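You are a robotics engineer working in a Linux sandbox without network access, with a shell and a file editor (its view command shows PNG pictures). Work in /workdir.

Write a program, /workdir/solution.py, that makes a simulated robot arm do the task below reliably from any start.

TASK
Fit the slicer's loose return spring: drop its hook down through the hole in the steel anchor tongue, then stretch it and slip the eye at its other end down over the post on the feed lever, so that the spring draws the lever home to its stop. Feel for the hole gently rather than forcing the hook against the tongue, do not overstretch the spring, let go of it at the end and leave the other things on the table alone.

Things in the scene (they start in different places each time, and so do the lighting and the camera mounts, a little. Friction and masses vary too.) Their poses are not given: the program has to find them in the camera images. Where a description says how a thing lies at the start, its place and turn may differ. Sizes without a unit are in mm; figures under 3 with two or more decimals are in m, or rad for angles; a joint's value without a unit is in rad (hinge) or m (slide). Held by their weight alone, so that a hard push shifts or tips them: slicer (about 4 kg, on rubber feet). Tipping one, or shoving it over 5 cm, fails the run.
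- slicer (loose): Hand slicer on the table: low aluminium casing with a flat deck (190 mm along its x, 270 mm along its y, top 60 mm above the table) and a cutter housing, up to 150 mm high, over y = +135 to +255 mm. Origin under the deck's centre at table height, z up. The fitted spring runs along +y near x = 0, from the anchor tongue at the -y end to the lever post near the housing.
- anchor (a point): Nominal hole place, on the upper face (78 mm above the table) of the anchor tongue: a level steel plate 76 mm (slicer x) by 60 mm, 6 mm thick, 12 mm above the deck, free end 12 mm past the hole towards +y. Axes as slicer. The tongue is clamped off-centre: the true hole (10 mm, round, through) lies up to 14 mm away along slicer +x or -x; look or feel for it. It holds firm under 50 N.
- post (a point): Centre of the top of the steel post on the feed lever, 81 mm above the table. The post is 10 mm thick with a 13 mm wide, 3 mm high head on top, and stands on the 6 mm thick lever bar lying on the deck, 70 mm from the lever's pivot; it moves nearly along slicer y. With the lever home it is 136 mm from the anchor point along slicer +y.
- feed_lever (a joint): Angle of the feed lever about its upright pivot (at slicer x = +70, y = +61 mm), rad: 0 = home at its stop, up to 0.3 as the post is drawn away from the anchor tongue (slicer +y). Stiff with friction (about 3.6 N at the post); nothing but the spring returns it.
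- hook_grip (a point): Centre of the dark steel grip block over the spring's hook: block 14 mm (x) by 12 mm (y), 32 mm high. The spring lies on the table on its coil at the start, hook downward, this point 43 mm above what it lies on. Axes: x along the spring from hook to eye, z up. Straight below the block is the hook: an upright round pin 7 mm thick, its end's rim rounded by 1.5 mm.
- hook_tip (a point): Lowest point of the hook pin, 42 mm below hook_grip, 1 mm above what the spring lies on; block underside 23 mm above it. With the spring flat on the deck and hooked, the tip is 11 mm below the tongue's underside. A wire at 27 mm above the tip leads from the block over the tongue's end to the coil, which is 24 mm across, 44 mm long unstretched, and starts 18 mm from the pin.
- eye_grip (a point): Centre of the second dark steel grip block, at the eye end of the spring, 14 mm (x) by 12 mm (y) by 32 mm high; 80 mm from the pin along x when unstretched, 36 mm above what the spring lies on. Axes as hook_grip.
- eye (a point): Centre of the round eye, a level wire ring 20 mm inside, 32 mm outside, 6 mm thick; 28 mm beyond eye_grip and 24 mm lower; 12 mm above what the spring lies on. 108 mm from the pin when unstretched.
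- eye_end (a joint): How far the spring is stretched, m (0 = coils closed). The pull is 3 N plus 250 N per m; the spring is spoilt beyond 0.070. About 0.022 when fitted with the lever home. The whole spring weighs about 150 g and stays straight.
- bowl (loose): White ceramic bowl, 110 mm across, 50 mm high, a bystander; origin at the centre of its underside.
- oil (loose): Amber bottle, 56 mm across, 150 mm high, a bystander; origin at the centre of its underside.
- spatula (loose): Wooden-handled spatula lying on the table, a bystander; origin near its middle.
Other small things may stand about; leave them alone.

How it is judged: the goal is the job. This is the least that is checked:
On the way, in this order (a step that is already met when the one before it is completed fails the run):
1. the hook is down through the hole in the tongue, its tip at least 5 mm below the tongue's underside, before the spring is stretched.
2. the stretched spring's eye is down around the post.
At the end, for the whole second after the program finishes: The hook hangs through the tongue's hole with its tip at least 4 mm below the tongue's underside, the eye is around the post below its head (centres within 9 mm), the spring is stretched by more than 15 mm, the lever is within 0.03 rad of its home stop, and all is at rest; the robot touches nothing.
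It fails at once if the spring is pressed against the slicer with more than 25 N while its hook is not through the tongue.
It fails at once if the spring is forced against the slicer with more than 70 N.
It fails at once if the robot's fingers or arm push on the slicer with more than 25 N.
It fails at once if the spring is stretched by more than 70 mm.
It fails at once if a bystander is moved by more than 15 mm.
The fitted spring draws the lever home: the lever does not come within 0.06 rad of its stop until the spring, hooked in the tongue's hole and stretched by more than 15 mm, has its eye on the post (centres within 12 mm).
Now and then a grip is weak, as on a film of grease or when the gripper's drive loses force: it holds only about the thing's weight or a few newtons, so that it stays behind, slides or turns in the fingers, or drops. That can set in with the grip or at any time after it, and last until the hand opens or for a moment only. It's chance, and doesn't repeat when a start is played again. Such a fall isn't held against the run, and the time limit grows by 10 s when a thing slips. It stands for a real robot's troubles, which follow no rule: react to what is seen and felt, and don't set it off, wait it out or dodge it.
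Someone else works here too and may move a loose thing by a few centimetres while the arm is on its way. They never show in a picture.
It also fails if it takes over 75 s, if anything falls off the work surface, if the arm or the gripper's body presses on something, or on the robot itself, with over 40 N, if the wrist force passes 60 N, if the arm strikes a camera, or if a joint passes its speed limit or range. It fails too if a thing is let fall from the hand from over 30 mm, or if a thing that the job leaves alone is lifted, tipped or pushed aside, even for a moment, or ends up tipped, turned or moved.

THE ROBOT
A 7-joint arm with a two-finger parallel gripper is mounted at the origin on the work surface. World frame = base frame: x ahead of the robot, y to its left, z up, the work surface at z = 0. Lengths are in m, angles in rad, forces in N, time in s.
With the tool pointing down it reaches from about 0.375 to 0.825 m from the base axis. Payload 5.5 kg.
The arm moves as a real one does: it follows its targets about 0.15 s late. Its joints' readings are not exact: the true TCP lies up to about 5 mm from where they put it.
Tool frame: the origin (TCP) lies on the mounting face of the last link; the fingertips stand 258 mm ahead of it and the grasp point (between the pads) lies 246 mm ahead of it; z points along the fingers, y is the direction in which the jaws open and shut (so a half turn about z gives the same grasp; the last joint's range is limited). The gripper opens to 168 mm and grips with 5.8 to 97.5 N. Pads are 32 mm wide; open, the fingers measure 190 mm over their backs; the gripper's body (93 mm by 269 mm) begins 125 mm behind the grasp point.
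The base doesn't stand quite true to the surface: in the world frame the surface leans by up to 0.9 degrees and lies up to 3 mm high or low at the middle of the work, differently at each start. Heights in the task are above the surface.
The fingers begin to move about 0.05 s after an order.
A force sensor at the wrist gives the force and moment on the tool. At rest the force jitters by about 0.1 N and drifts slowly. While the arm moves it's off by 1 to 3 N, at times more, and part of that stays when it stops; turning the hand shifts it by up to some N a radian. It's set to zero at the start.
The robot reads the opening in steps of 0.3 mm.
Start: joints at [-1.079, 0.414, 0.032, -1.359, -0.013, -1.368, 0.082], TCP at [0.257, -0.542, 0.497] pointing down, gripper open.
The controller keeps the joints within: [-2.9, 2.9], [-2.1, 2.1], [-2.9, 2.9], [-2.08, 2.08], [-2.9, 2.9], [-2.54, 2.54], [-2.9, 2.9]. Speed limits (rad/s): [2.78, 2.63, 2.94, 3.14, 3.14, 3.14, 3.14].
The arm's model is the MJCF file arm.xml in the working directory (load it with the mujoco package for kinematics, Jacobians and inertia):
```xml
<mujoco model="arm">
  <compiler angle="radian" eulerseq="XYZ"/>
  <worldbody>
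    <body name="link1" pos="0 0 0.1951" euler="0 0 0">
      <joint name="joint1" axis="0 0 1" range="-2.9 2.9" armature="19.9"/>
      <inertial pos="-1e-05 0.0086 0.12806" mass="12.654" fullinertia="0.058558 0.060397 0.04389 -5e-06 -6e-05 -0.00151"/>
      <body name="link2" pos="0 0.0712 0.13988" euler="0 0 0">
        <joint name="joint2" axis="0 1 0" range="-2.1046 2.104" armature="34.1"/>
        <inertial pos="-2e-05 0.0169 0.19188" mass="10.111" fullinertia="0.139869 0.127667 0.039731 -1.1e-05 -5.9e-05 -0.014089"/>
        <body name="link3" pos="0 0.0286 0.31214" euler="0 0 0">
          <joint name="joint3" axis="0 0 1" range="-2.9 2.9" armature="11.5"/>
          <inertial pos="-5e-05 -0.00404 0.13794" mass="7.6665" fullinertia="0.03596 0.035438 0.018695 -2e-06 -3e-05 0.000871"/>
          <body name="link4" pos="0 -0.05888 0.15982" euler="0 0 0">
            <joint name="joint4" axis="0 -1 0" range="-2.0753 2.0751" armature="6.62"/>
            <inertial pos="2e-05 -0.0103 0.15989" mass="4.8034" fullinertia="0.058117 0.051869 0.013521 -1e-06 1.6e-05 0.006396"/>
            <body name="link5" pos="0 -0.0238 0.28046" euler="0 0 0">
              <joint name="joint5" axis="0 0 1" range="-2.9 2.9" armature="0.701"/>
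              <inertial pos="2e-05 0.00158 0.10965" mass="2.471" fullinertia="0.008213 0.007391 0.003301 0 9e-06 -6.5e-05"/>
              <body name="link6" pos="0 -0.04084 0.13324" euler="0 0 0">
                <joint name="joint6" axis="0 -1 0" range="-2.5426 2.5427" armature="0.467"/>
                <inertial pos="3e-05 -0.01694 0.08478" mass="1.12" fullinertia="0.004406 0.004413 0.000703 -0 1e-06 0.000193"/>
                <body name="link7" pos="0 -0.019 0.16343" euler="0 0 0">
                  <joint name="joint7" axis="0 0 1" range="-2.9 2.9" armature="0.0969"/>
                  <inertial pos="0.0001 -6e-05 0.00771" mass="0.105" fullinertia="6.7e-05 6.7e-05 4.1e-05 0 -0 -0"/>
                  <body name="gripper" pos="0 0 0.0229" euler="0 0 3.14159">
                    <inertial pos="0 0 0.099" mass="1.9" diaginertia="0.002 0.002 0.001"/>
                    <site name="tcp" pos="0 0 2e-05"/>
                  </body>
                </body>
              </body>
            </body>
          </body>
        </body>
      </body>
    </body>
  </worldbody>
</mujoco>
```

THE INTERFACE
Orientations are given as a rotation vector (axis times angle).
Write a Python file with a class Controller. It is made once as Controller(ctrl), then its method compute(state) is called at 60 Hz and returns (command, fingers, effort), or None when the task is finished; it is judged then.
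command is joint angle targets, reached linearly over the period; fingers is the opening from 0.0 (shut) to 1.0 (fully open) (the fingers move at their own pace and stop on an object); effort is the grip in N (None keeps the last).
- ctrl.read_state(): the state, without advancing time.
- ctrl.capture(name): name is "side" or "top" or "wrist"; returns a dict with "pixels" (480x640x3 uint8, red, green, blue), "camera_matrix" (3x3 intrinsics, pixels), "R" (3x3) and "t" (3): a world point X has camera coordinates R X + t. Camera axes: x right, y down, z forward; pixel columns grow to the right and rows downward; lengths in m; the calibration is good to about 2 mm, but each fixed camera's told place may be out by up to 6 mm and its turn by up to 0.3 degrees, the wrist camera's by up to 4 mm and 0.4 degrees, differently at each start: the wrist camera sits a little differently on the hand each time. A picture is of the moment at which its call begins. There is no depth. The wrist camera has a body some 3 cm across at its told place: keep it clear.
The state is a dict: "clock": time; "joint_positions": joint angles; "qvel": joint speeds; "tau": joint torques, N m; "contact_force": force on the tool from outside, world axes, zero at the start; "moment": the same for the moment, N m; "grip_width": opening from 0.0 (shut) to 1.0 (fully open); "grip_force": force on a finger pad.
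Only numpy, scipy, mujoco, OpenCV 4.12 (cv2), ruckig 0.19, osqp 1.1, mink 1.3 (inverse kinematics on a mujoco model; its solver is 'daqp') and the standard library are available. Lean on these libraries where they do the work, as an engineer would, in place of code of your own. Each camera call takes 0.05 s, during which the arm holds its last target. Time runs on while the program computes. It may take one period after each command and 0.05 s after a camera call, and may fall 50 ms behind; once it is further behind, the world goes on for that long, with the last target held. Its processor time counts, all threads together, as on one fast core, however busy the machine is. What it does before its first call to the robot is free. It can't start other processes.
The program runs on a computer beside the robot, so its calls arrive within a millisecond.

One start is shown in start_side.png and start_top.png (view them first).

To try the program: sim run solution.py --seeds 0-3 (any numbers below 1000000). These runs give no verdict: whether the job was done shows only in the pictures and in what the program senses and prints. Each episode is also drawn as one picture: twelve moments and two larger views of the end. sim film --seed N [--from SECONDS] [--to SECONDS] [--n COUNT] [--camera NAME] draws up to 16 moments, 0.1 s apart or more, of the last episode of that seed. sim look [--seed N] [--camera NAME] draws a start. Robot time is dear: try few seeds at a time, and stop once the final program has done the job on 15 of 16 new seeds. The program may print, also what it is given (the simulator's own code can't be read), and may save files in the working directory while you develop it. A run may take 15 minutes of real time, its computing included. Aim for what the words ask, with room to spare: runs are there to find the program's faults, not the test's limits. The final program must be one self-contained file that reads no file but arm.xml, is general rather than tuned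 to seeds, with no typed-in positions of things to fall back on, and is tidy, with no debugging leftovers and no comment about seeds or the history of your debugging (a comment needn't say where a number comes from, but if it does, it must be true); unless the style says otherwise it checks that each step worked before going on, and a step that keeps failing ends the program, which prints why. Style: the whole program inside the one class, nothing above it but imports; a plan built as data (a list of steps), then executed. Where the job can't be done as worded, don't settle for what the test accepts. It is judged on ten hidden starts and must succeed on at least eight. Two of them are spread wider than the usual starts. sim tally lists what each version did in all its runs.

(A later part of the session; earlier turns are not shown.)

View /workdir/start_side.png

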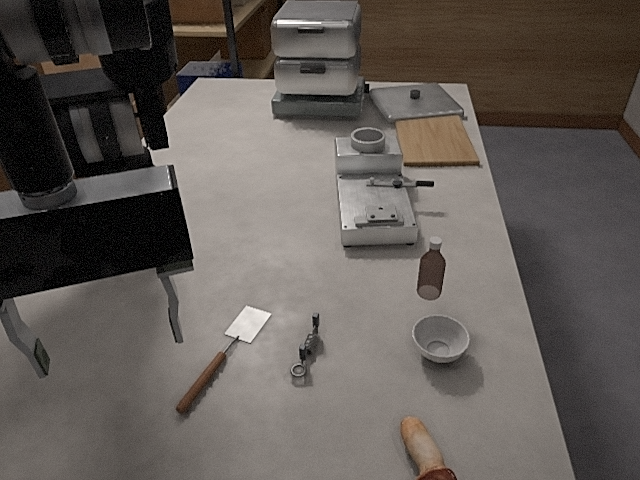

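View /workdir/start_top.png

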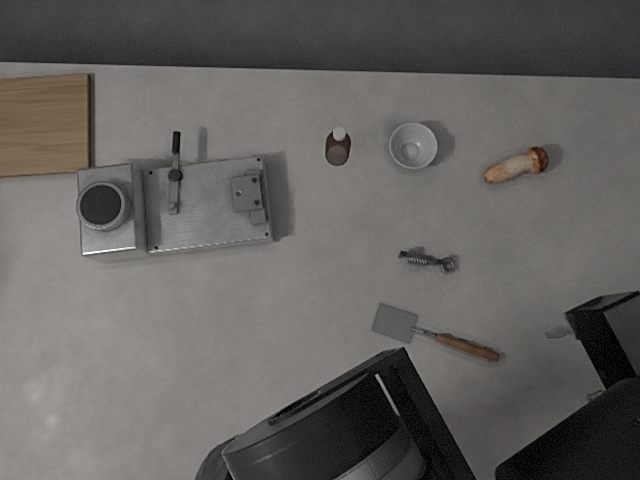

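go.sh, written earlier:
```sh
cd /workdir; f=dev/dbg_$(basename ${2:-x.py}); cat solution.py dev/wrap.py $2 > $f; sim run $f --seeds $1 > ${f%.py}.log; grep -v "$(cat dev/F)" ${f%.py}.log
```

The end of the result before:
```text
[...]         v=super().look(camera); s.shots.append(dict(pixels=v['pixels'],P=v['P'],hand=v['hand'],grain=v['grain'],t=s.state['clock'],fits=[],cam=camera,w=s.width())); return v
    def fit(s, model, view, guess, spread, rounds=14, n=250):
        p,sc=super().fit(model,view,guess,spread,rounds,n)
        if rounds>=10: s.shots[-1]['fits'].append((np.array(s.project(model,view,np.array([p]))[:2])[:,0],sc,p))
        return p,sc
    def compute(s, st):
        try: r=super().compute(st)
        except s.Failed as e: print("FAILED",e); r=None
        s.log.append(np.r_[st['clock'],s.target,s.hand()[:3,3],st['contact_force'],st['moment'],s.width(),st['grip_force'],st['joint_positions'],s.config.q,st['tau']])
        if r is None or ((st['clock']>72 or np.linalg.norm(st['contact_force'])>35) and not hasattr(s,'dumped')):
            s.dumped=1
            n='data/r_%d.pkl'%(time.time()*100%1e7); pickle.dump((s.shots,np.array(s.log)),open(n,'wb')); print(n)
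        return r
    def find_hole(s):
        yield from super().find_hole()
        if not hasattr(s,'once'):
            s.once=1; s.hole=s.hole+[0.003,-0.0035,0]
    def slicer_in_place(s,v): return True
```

```bash
cd /workdir && sed -n 325,800p solution.py
```

```bash
cd /workdir && bash dev/go.sh 8 dev/i2.py
```

```text
        self.note("lowered", self.held_point(self.EYE) - self.post())
        if self.held_point(self.EYE)[2] > self.post()[2] - 0.004:
            raise self.Failed("the eye did not go down past the post's head")

    def release_eye(self):
        """Give way to the spring so that it does not snap back, and leave the last of the way to it."""
        post = self.post(0.08)
        toward = (post - self.hole) / np.linalg.norm(post - self.hole)
        eye = post - 0.005 * toward
        eye[2] = self.held_point(self.EYE)[2]
        yield from self.move(self.hand_for_eye(eye), speed=0.03)
        self.note("eased", self.force() - self.slack)
        yield from self.open_hand()

    def check_result(self):
        yield from self.travel(self.over_slicer((0, -0.06, self.TRAVEL_Z)))
        self.spots = [self.over_slicer((0, -0.06, 0))]
        view = self.look()
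        self.locate_slicer(view)
        self.locate_lever(view)
        self.hole = self.anchor(self.slicer)
        toward = self.post() - self.hole
        guess = [*self.hole[:2], self.hole[2] - 0.017 - self.TIP[2], np.arctan2(toward[1], toward[0]), 0, 0,
                 np.linalg.norm(toward[:2]) - 0.0065 - self.EYE[0]]
        self.spring, score = self.fit(self.shapes[0][0], view, guess, [0.002, 0.002, 0.002, 0.02, 0.02, 0.04, 0.003])
        eye = self.at(self.spring, self.EYE + [self.spring[6], 0, 0]) - self.post()
        self.note("result", self.spring, score, eye, self.lever_angle())
        on_post = np.linalg.norm(eye[:2]) < 0.009 and eye[2] < -0.003
        if score < self.SEEN or not (self.hooked() and on_post and self.spring[6] > 0.015):
            raise self.Failed("the spring is not stretched between the tongue and the post")
        if self.lever_angle() > 0.03:
            raise self.Failed("the lever is not home", self.check_result)

    # ---- Remedies

    def let_go(self):
        """Open the hand and look for the spring from there, unless that would drop it."""
        by_eye = self.held is not None and self.block is self.EYE_GRIP
        if self.held is not None and self.holding() and not by_eye:
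            return self.stand_up if self.side else self.set_down
        yield from self.open_hand()
        self.spots = [np.r_[self.spring[:4], 0, 0]]
        return self.check_result if by_eye else None

    def set_down(self):
        """Put a spring that sits badly in the fingers down level on the deck, to be gripped afresh."""
        if self.block is self.EYE_GRIP:
            yield from self.move(self.raised(0.04), speed=0.05, guard=12)
        else:
            yield from self.travel(self.over_slicer((0.04, -0.12, self.clear_height())))
            self.locate_slicer(self.look())
        pose = self.over_slicer((-0.04, -0.035, self.DECK_Z + self.UPRIGHT_Z))
        pose[3] += np.clip(self.slicer_skew(), 0, 0.55)
        yield from self.place(pose, 0.02)

    def relax_spring(self):
        """Take the eye back to where it was picked up, and let go of it."""
        height = self.post()[2] + 0.009
        for eye in ([*self.held_point(self.EYE)[:2], height], [*self.eye_start[:2], height],
                    self.eye_start + [0, 0, 0.003]):
            yield from self.move(self.hand_for_eye(eye), speed=0.03, settle=False, guard=12)
        yield from self.open_hand()
        self.spots = [self.spring]

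    def pick_up_lying(self):
        """Grip a spring that lies on its side by the narrow faces of its hook block."""
        yield from self.approach(lambda: self.lying_grip(0) + [0, 0, 0.004, 0, 0, 0])
        yield from self.close_on_lying(self.lying_grip(0))

    def stand_up(self):
        """Lay the spring on the deck, grip it with the hand leaning one way and lean the hand the other way."""
        yield from self.travel(self.over_slicer((0, -0.12, self.TRAVEL_Z)))
        self.locate_slicer(self.look())
        heading = self.slicer[3] + np.clip(self.slicer_skew(), -0.3, 0.3) + (0 if self.side > 0 else np.pi)
        coil = self.at(self.slicer, (0, 0.01, self.DECK_Z + self.LYING_Z))

        def rolled(angle):
            pose = np.array([0, 0, 0, heading, 0, self.side * angle, 0])
            pose[:3] = coil - self.at(pose, self.COIL) + [0, 0, self.LYING_Z * (np.sin(angle) + np.cos(angle) - 1)]
            return pose

        yield from self.place(rolled(np.pi / 2), 0.008)
        self.spring[3:6] = heading, 0, 0
        self.refit_spring(self.look())
        leaning = self.lying_grip(-0.6)
        yield from self.move(leaning + [0, 0, 0.04, 0, 0, 0], settle=False)
        yield from self.move(leaning + [0, 0, 0.004, 0, 0, 0], speed=0.06, guard=10)
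        yield from self.close_on_lying(leaning)
        yield from self.move(self.raised(0.02), speed=0.1, settle=False)
        yield from self.place(rolled(0.2), 0.008)
        self.spots = [rolled(0)]

    # ---- Gripping and placing

    def hover(self, grip):
        """Go to just above a grip: straight there if it is close by, else over the top of everything."""
        above = np.array(grip) + [0, 0, 0.055, 0, 0, 0]
        if self.on_slicer(above, 0.06):
            above[2] = max(above[2], self.slicer[2] + 0.105)
        if np.linalg.norm(above[:2] - self.target[:2]) > 0.1 or self.target[2] > above[2] + 0.02:
            yield from self.travel([*above[:2], self.TRAVEL_Z - 0.02, *above[3:]], settle=False)
        yield from self.move(above, speed=0.25)

    def approach(self, grip):
        """Come down to a grip, looking again on the way in case the spring has been moved."""
        for _ in range(3):
            yield from self.hover(grip())
            self.refit_spring(self.look())
            if np.linalg.norm(grip()[:2] - self.target[:2]) < 0.004:
                break
        beside_slicer = self.on_slicer(self.spring, 0.045) and self.spring[2] < self.DECK_Z
        speed, guard = (0.015, 4) if beside_slicer else (0.08, 12)
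        for height in (0.03, 0):
            yield from self.move(grip() + [0, 0, height, 0, 0, 0], speed, guard=guard)
            self.refit_spring(self.look())
            if np.linalg.norm(grip()[:2] - self.target[:2]) > 0.005:
                raise self.Failed("the spring has moved")
        yield from self.move(grip(), speed=0.05)

    def lying_grip(self, lean):
        """The hand's pose across the outer part of a lying spring's hook block, the fingertips just off the surface."""
        height = 0.012 * np.cos(lean) + 0.016 * abs(np.sin(lean)) + 0.0045 - self.LYING_Z
        return np.r_[self.at(self.spring, (0, -0.006 * self.side, height)),
                     self.spring[3] + self.side * np.pi / 2, lean, 0]

    def close_on_lying(self, grip):
        """Creep the last of the way down, in case the surface is higher than it looks, and close."""
        if (yield from self.press(grip, self.force(8), 0.004, 1.5)) is not None:
            yield from self.lift_off(0.001)
        self.spring[5] += self.side * np.pi / 2
        yield from self.close_on(self.HOOK_GRIP)

    def close_on(self, block):
        self.gap = 0.0
        yield from self.wait(0.5)
        if not self.holding():
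            raise self.Failed(f"the fingers closed to {1000 * self.width():.1f} mm, not on the block", self.let_go)
        if self.state["grip_force"] < 0.6 * self.GRIP:
            raise self.Failed(f"the grip is only {self.state['grip_force']:.0f} N", self.let_go)
        self.held = np.r_[self.pose_of(np.linalg.inv(self.hand()) @ self.frame(self.spring)), 0]
        self.block = block

    def place(self, pose, margin):
        """Lower the held spring to a pose until it touches, let go and withdraw."""
        hand = self.hand_for_spring(pose)
        hand[4] = np.clip(hand[4], -1.0, 1.0)
        above = hand + [0, 0, margin, 0, 0, 0]
        yield from self.move([*above[:2], max(self.target[2], above[2]), *above[3:]], settle=False)
        yield from self.move(above, speed=0.15, guard=12)
        rest = yield from self.resting_force()
        yield from self.press(hand - [0, 0, margin, 0, 0, 0], rest, 0.010, 2.0)
        yield from self.open_hand()
        yield from self.move(self.raised(0.055), speed=0.15)
        self.spots = [self.spring]

    def open_hand(self):
        """Open the fingers, taking the spring to be where it was last held."""
        if self.held is not None:
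            self.spring = np.r_[self.pose_of(self.hand() @ self.frame(self.held)), 0]
        self.held, self.gap = None, self.JAW_GAP
        yield from self.wait(0.4)
        self.trim[:] = 0

    def holding(self):
        return 0.010 < self.width() < 0.018

    def check_hook_grip(self, view):
        self.look_at_held(view)
        if abs(self.held[4]) > 0.2 or np.linalg.norm(self.held[:3]) > 0.010:
            raise self.Failed("the spring has turned or slid in the fingers", self.set_down)

    def check_eye_grip(self):
        """Make sure that the eye end is still well held and that the spring pulls as it should."""
        self.look_at_held(self.look())
        toward = self.held_point(self.EYE) - self.hole
        length = np.linalg.norm(toward)
        pull, due = (self.slack - self.force()) @ toward / length, 3 + 250 * (length - self.EYE[0])
        self.note("pull", pull, due)
        if pull < 0.3 * due and due > 8:
            raise self.Failed(f"the spring pulls with {pull:.1f} N instead of {due:.1f} N", self.set_down)
        if abs(self.held[4]) > 0.1 or np.linalg.norm(self.at(self.held, self.EYE_GRIP)) > 0.010:
            raise self.Failed("the eye end has turned or slid in the fingers")

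    # ---- Geometry of the job

    def held_point(self, point):
        return (self.hand() @ self.frame(self.held) @ [*point, 1])[:3]

    def hang(self):
        """How far the held spring reaches below the grasp point."""
        return -min(self.at(self.held, self.TIP)[2], self.at(self.held, self.EYE + [0.016, 0, -0.003])[2])

    def clear_height(self):
        return self.TRAVEL_Z + (0 if self.held is None else max(self.hang() - self.UPRIGHT_Z, 0))

    def hand_for_spring(self, pose):
        return self.pose_of(self.frame(pose) @ np.linalg.inv(self.frame(self.held)))

    def aim(self, eye):
        """The turn that points x from the middle of the hole at the eye."""
        d = eye - self.hole + [0, 0, 0.003]
        return self.frame([0, 0, 0, np.arctan2(d[1], d[0]), -np.arctan2(d[2], np.hypot(*d[:2])), 0])[:3, :3]

    def hand_for_eye(self, eye):
        """The hand's pose that puts the eye there while the hook stays down in the hole."""
        hand = np.eye(4)
        hand[:3, :3] = self.aim(np.asarray(eye)) @ self.bearing
        hand[:3, 3] = eye - hand[:3, :3] @ self.at(self.held, self.EYE)
        return self.pose_of(hand)

    def anchor(self, slicer):
        return self.at(slicer, self.ANCHOR + [slicer[6], 0, 0])

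    def near_anchor(self):
        return np.linalg.norm((self.at(self.spring, self.TIP) - self.anchor(self.slicer))[:2]) < 0.025

    def hooked(self):
        off = self.at(self.spring, self.TIP) - self.hole
        self.note("tip", off)
        return np.linalg.norm(off[:2]) < 0.005 and off[2] < -0.013

    def lever_angle(self):
        return self.slicer[3] - self.lever[3]

    def post(self, angle=None):
        """The post's top as last seen, or as it will be at the given lever angle."""
        pose = self.lever.copy()
        if angle is not None:
            pose[3] = self.slicer[3] - angle
        return self.at(pose, self.POST)

    def slicer_skew(self):
        """The angle from the slicer's x to the line out from the base: the hand leans best across that line."""
        return np.arctan2(self.slicer[1], self.slicer[0]) - self.slicer[3]

    def over_slicer(self, point):
        """A level pose at a point of the slicer, heading the way the fitted spring runs."""
        return np.r_[self.at(self.slicer, point), self.slicer[3] + np.pi / 2, 0, 0]

    # ---- Seeing the things

    def locate_slicer(self, view):
        """Find the slicer within some centimetres of where it was, and the tongue's offset on it."""
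        pose, _ = max((self.search(self.slicer_model, mark, view, self.at(self.slicer, np.mean(mark[1], 0))[:2], reach,
                                   self.slicer[2]) for mark, reach in ((self.hub_mark, 0.07), (self.screw_mark, 0.14))),
                      key=lambda found: found[1])
        poses = np.tile(pose, (41, 1))
        poses[:, 6] = np.linspace(-0.016, 0.016, 41)
        self.refit_slicer(view, poses[self.match(self.tongue_model, view, poses).argmax()])

    def refit_slicer(self, view, guess=None):
        guess = self.slicer if guess is None else guess
        model = self.in_sight(np.vstack([self.slicer_model, self.tongue_model]), view, guess)
        pose, score = self.fit(model, view, guess, [0.002, 0.002, 0.002, 0.008, 0.005, 0.005, 0.001])
        self.note("slicer", pose, score)
        if score < self.SEEN:
            raise self.Failed("the slicer is not where it was expected")
        self.slicer = pose

    def slicer_in_place(self, view):
        model = self.in_sight(self.slicer_model, view, self.slicer)
        pose, score = self.fit(model, view, self.slicer, [0.002, 0.002, 0.002, 0.005, 0, 0, 0])
        self.note("in place", self.anchor(pose) - self.hole, score)
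        return score > self.LIKELY and np.linalg.norm((self.anchor(pose) - self.anchor(self.slicer))[:2]) < 0.004

    def locate_lever(self, view):
        poses = np.tile([*self.at(self.slicer, self.PIVOT), *self.slicer[3:6], 0], (80, 1))
        poses[:, 3] -= np.linspace(-0.03, 0.33, 80)
        guess = poses[self.match(self.lever_model, view, poses).argmax()]
        pose, score = self.fit(self.in_sight(self.lever_model, view, guess), view, guess,
                               [0.0015, 0.0015, 0, 0.015, 0, 0, 0])
        self.note("lever", pose, score, self.slicer[3] - pose[3], pose[:3] - guess[:3])
        if score < self.SEEN:
            raise self.Failed("the lever is not where it was expected")
        self.lever = pose

    def recognise_spring(self, view, place):
        """The likeliest way for the spring to rest near a place: whether it is sure, score, side and pose."""
        rests = [(0, self.UPRIGHT_Z, 0), (1, self.LYING_Z, 0), (-1, self.LYING_Z, 0)]
        on_deck = [(side, self.DECK_Z + z, pitch) for side, z, pitch in rests + [(0, self.UPRIGHT_Z + 0.015, 0.27)]]
        rests = on_deck + rests if self.on_slicer(place, 0) else rests + on_deck
        points = self.find_marks(self.shapes[0][1], view, place, 0.22, self.slicer[2] + self.UPRIGHT_Z)
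        best = (False, -1.0, 0, None)
        for side, z, pitch in rests:
            model, mark = self.shapes[side]
            pose, _ = self.swing(model, mark, view, points, self.slicer[2] + z, pitch)
            pose, score = max((self.fit(model, view, pose, [0.002, 0.002, 0.005, 0.015, tilt, tilt, 0])
                               for tilt in (0.02, 0.08)), key=lambda found: found[1])
            self.note("  rest", pose, score, side)
            inside_slicer = z < self.DECK_Z and self.on_slicer(self.at(pose, (0.04, 0, 0)), -0.01)
            sure = score > self.SURE and self.all_parts_seen(model, view, pose)
            if (sure, score) > best[:2] and not inside_slicer:
                best = (sure, score, side, pose)
            if best[0] and best[1] > 0.8:
                break
        return best

    def all_parts_seen(self, model, view, pose):
        """Whether the hook block, the coil, the eye block and the eye each match on their own."""
        part = np.digitize(model[:, 0], [0.012, 0.066, 0.089])
        scores = [self.match(model[part == i], view, pose[None])[0] for i in range(4)]
        self.note("  parts", str(np.round(scores,2)))
        return np.all(np.greater(scores, [0.6, 0.25, 0.6, 0.15]))

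    def refit_spring(self, view, hooked=False):
        """Update the resting spring's pose. Unless it is hooked, it may have been moved."""
        model, mark = self.shapes[self.side]
        spread = [0.001, 0.0005, 0.001, 0.01, 0.005, 0.015, 0] if hooked else [0.002] * 3 + [0.02, 0.015, 0.02, 0]
        pose, score = self.fit(self.in_sight(model, view, self.spring), view, self.spring, spread)
        if not hooked and score < 0.75:
            guess, _ = self.search(model, mark, view, self.at(self.spring, (0.04, 0, 0))[:2], 0.09, self.spring[2])
            moved, moved_score = self.fit(model, view, guess, spread)
            if moved_score > max(score, self.SURE) and self.all_parts_seen(model, view, moved):
                pose, score = moved, moved_score
        self.note("spring", pose, score)
        if score < self.SEEN:
            raise self.Failed("the spring is not where it was expected", self.let_go)
        self.spring = pose

    def look_at_held(self, view):
        """Update where the spring sits in the hand: a weak grip may have let it slide or turn."""
        by_hook = self.block is self.HOOK_GRIP
        model = (self.hook_held_model if by_hook else self.eye_held_model).copy()
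        model[:, :3] -= self.block
        view, last = self.from_hand(view), np.r_[self.at(self.held, self.block), self.held[3:]]
        spread = np.array([0.0015, 0.0007, 0.001, 0.015, 0.01, 0.01, 0])
        pose, score = self.fit(model, view, last, spread)
        if score < 0.8 or abs(pose[4] - last[4]) > 0.025:
            # Depth and pitch trade off against each other, so every depth gets its own search.
            x, pitch = np.meshgrid(np.arange(-0.02, 0.0201, 0.001), np.arange(-0.4, 1.4 if by_hook else 0.4, 0.03))
            poses, found = np.tile(last, (x.size, 1)), []
            for z in np.arange(-0.024, 0.0101, 0.003):
                poses[:, 0], poses[:, 2], poses[:, 4] = x.ravel(), z, pitch.ravel()
                guess = poses[self.match(model, self.blurred(view), poses).argmax()]
                found.append(self.fit(model, view, guess, spread * [0.7, 1, 1.5, 1, 2, 1.5, 0], rounds=8, n=100))
            guess, _ = max(found, key=lambda f: f[1] - 3 * np.linalg.norm(f[0][:3] - last[:3]))
            other, other_score = self.fit(model, view, guess, spread)
            if other_score > score + (0.05 if by_hook else 0.12):
                pose, score = other, other_score
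        self.note("held", pose, score)
        if score > self.SEEN:
            self.held = np.r_[self.at(pose, -self.block), pose[3:]]
        elif by_hook:
            self.held = np.array([0, 0, -0.012, 0, 1.05, 0, 0])  # hanging with its weight under the grip
            raise self.Failed("the spring has swung down out of sight", self.set_down)
        else:
            raise self.Failed("the eye is not to be seen in front of the fingers")

    def spring_spots(self, view):
        """Places off the slicer where a grey, finely detailed bar of the spring's size lies on plain ground."""
        cell, corner = 0.004, self.WORK_AREA[0]
        size = np.round(np.ptp(self.WORK_AREA, axis=0) / cell).astype(int)
        rgb = cv2.GaussianBlur(view["pixels"].astype(np.float32), (0, 0), 0.8)
        gray = rgb.mean(2)
        busy = np.tanh(np.sqrt(np.abs(cv2.cornerMinEigenVal(gray, 7))) / (0.06 * np.median(gray)))
        colour = np.clip((np.ptp(rgb, axis=2) / (gray + 10) - 0.2) / 0.15, 0, 1)
        plane = view["P"] @ [[cell, 0, corner[0]], [0, cell, corner[1]], [0, 0, 0.02], [0, 0, 1]]
        busy, colour = (cv2.warpPerspective(m, plane, size, flags=cv2.INTER_LINEAR | cv2.WARP_INVERSE_MAP)
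                        for m in (busy, colour))
        y, x = np.mgrid[-25:26, -25:26] * cell
        heat = np.full(busy.shape, -1, np.float32)
        for a in np.arange(18) * np.pi / 18:
            along, across = x * np.cos(a) + y * np.sin(a), y * np.cos(a) - x * np.sin(a)
            away = np.hypot(np.maximum(abs(along) - 0.05, 0), across)
            bar, ground = away < 0.012, (away > 0.028) & (away < 0.044)
            heat = np.maximum(heat, cv2.filter2D(busy * (1 - colour), -1, bar / bar.sum())
                              - cv2.filter2D(busy, -1, ground / ground.sum()))
        rows, cols = np.nonzero(heat == cv2.dilate(heat, np.ones((25, 25))))
        spots = [(corner + cell * np.array([c, r]), heat[r, c]) for r, c in zip(rows, cols)]
        handle = self.at(self.slicer, self.PIVOT + [0.07, -0.01, 0])[:2]
        spots = [(place, likeness) for place, likeness in spots
                 if 0.3 < np.linalg.norm(place) < 0.82 and place[1] < 0.45
                 and not self.on_slicer(place, 0.015) and np.linalg.norm(place - handle) > 0.04]
        return sorted(spots, key=lambda s: -s[1])[:4]

    def on_slicer(self, point, margin):
        x, y = (np.linalg.inv(self.frame(self.slicer)) @ [*point[:2], 0, 1])[:2]
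        return abs(x) < 0.095 + margin and -0.135 - margin < y < 0.255 + margin

    # ---- Edge models, given in mm. A row holds: point, tangent, slide direction, how surely dark to the left.

    @staticmethod
    def edges(points, tangents, slide=(0, 0, 0), dark=0.0):
        return np.hstack([points / 1000, tangents, np.tile([*slide, dark], (len(points), 1))]).astype(np.float32)

    def circle(self, x, y, z, radius, n, **kind):
        a = np.arange(n) * 2 * np.pi / n
        rim = np.c_[np.cos(a), np.sin(a), np.zeros(n)]
        return self.edges([x, y, z] + radius * rim, np.cross([0, 0, 1], rim), **kind)

    def line(self, start, end, n, **kind):
        along = np.subtract(end, start)
        points = start + np.outer((np.arange(n) + 0.5) / n, along)
        return self.edges(points, np.tile(along / np.linalg.norm(along), (n, 1)), **kind)

    def sides(self, x0, x1, y0, y1, z, n, **kind):
        """The two edges of a level rectangle that run along x."""
        return np.vstack([self.line((x0, y0, z), (x1, y0, z), n, **kind),
                          self.line((x1, y1, z), (x0, y1, z), n, **kind)])

    def ends(self, x0, x1, y0, y1, z, n, **kind):
        """The two edges of a level rectangle that run along y."""
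        return np.vstack([self.line((x1, y0, z), (x1, y1, z), n, **kind),
                          self.line((x0, y1, z), (x0, y0, z), n, **kind)])

    def box(self, *shape, **kind):
        return np.vstack([self.sides(*shape, **kind), self.ends(*shape, **kind)])

    def build_models(self):
        x = (1, 0, 0)
        # The eye's wire shines along its top; its rims are darker than the ground except in shadow.
        ring = np.vstack([self.circle(108, 0, z, radius, n, slide=x, dark=dark) for z, radius, n, dark in
                          ((-29, 11.3, 26, 1), (-29, 14.1, 26, -1), (-31, 9.5, 14, -0.25), (-31, 16, 14, 0.25))])
        turns = self.line((20, 0, -19.5), (60, 0, -19.5), 24)
        turns[:, 1], turns[:, 3:6] = np.tile([-0.003, 0.003], 12), (0, 1, 0)
        coil = np.vstack([turns, self.sides(19, 61, -11.5, 11.5, -31, 8, dark=0.2)])
        eye_block, hook_block = self.box(73, 87, -6, 6, 5, 7, slide=x, dark=1), self.box(-7, 7, -6, 6, 12, 8, dark=1)
        upright = np.vstack([ring, eye_block, coil, hook_block])
        # The pads hide the sides of the block that is held.
        self.hook_held_model = np.vstack([ring, eye_block, coil, self.ends(-7, 7, -5, 3, 12, 10, dark=1)])
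        self.eye_held_model = np.vstack([ring, self.ends(73, 87, -5, 3, 5, 10, dark=1)])

        # On its side, in a level frame at hook_grip; the other side is the mirror image.
        lying = np.vstack([self.box(-7, 7, -13, 19, 4, 9, dark=1), self.box(73, 87, -6, 26, 4, 9, dark=1),
                           turns + np.float32([0, 0.031, 0.031, *[0] * 7]),
                           self.sides(19, 61, 19.5, 42.5, 0, 8, dark=0.2),
                           self.sides(98, 118, 28, 34, 12, 8), self.ends(-3.5, 3.5, 22, 40, 0, 5)])
        mirrored = lying * np.float32([1, -1, 1, -1, 1, 1, 1, 1, 1, 1])

        # A mark, to start a search from, is a dark round spot and its places on the model.
        spot = self.circle(0, 0, 0, 7, 12, dark=1)
        self.shapes = {0: (upright, (spot, [(0.080, 0, 0.005), (0, 0, 0.012)])),
                       1: (lying, (spot, [(0.080, 0.001, 0.004), (0, -0.006, 0.004)])),
                       -1: (mirrored, (spot, [(0.080, -0.001, 0.004), (0, 0.006, 0.004)]))}

        hub = self.circle(0, 0, 67, 14.7, 20, dark=1)
        screws = [self.circle(a, b, 61, 3.9, 14, dark=0.8) for a in (-85, 85) for b in (-125, 115)]
        self.slicer_model = np.vstack([*screws,
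                                       self.circle(70, 61, 67, 14.7, 20, dark=1),
                                       self.circle(0, 195, 150, 41.5, 24, dark=1),
                                       self.ends(-92, 92, -130, 130, 59, 12),
                                       self.line((-90, -132, 59), (90, -132, 59), 10)])
        self.tongue_model = np.vstack([self.circle(0, -75, 77.5, 5.2, 30, slide=x, dark=0.8),
                                       self.circle(-25, -112, 80.3, 5.5, 12, slide=x, dark=0.8),
                                       self.circle(25, -112, 80.3, 5.5, 12, slide=x, dark=0.8),
                                       self.box(-38, 38, -123, -63, 77.5, 5, slide=x)])
        self.lever_model = np.vstack([hub, self.circle(-70, 0, 80.5, 6.4, 20),
                                      self.sides(-80, -18, -9, 9, 65.5, 10),
                                      self.sides(54, 100, -8, 8, 68, 10, dark=1)])
        self.hub_mark = self.circle(0, 0, 0, 14.5, 20, dark=1), [(0.070, 0.061, 0.067)]
        self.screw_mark = self.circle(0, 0, 0, 3.9, 10, dark=1), [(-0.085, -0.125, 0.061), (0.085, -0.125, 0.061)]

    # ---- Matching models to pictures

    def look(self, camera="wrist"):
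        """Take a picture. The view holds its slopes, sharp and blurred, and the matrix that projects into it."""
        self.state = self.ctrl.read_state()
        picture = self.ctrl.capture(camera)
        gray = cv2.cvtColor(picture["pixels"], cv2.COLOR_RGB2GRAY).astype(np.float32)
        P, hand, blur = picture["camera_matrix"] @ np.c_[picture["R"], picture["t"]], self.hand(), 0.8
        if camera == "wrist":
            P, blur = P @ hand @ self.mount @ np.linalg.inv(hand), 1.5
        return {"pixels": picture["pixels"], "slope": self.slopes(gray, 0.7), "blurred": self.slopes(gray, blur),
                "grain": 1.4 * blur / picture["camera_matrix"][0, 0], "P": P, "hand": hand}

    @staticmethod
    def slopes(gray, blur):
        """The brightness gradient divided by the contrast nearby."""
        gray = cv2.GaussianBlur(gray, (0, 0), blur)
        gx, gy = (cv2.Sobel(gray, cv2.CV_32F, *axis, scale=1 / 8) for axis in ((1, 0), (0, 1)))
        contrast = np.sqrt(cv2.GaussianBlur(gx * gx + gy * gy, (0, 0), 3.5 * blur) + 3.0 ** 2)
        return np.dstack([gx / contrast, gy / contrast])

    @staticmethod
    def blurred(view):
        return {**view, "slope": view["blurred"]}
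```

```text
seed 8: ran (53.18 s, 2.46 s of it while the program computed)
  peaks (forces smoothed over 0.04 s; joint_speed as a share of its limit): {'wrist_N': 13.55, 'joint_speed': 0.42}; upsets: ['spring was moved 16 mm at 4.1 s']
  printed:
    3.4 found [ 461.6 -271.1   40.2 1320.    10.7   13.2    0. ] 0.8749 0.0000 1.0000
    11.0 held [ 0.2 -0.1 -0.5  1.5  5.7  5.2  0. ] 0.9291
    12.8 held [ 0.2 -0.  -0.3  1.6  4.2  6.8  0. ] 0.9760
    14.2 held [ 0.1  0.3 -0.2 -1.7  3.9 11.4  0. ] 0.9564
    15.3 held [ 0.2 -0.1 -0.3  2.8  3.5  6.3  0. ] 0.9728
    17.9 dab [0. 0.] 0.0022 [-0.7 -0.1  4.3] [-0.7 -0.2  4.8]
    19.8 dab [2.5 0. ] 0.0021 [-0.5  0.   4.7] [-0.3  0.1  5.8]
    21.6 dab [1.2 2.2] 0.0023 [-0.5 -0.1  7.2] [-0.5 -0.1  8.2]
    23.3 dab [-1.2  2.2] 0.0027 [0.1 0.2 4.3] [0.2 0.3 4.6]
    25.1 dab [-2.5  0. ] 0.0025 [0.1 0.3 5.8] [0.3 0.3 6.8]
    26.5 dab [-1.2 -2.2] 0.0013 [-0.2  0.5  0.9] [-0.1  1.1  0.1]
    28.4 dab [-1.7 -1. ] 0.0022 [-0.3 -0.   5.9] [-0.3  0.   7.1]
    29.9 dab [ 1.2 -2.2] 0.0012 [-0.5 -0.3  2. ] [-0.6 -0.3  2.1]
    32.1 dab [4.7 0. ] 0.0022 [-0.  -0.   6.7] [-0.1  0.   7.8]
    33.8 dab [3.6 3. ] 0.0023 [-0.2 -0.2  9. ] [-0.2 -0.2 11.3]
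    35.5 dab [0.8 4.6] 0.0024 [-0.1 -0.   9.4] [ 0.1 -0.  11.5]
    39.7 dab [-2.3  4.1] 0.0190 [-0.3 -1.9  9.4] [-0.3 -2.1 11. ]
    39.7 held [ 0.1  0.2 -0.2  1.6  0.1 12.8  0. ] 0.8496
    41.2 tip [ -0.4  -0.6 -18.9]
    46.4 held [ 0.3 -0.1 -1.2  8.9 13.4  9.9  0. ] 0.7540
    46.4 pull 12.9584 12.8102
    46.4 miss [-0.4  0.9 -0.7]
    48.3 held [-0.1 -0.1 -1.6  9.8 -1.8  6.5  0. ] 0.7819
    48.3 pull 12.1585 12.3773
    48.3 lowered [ 0.2 -0.4 -6.5]
    49.2 eased [-0.1 -5.1 -3.7]
    51.4 result [ 520.4  112.3  101.5 1816.3   -1.4   22.1   21.4] 0.8349 [ 1.2 -5.1 -9.2] -0.0030
    51.4 tip [ -1.3   0.7 -18.2]
    51.4 s: the spring is fitted and the lever is home.
    data/r_2253606.pkl
```

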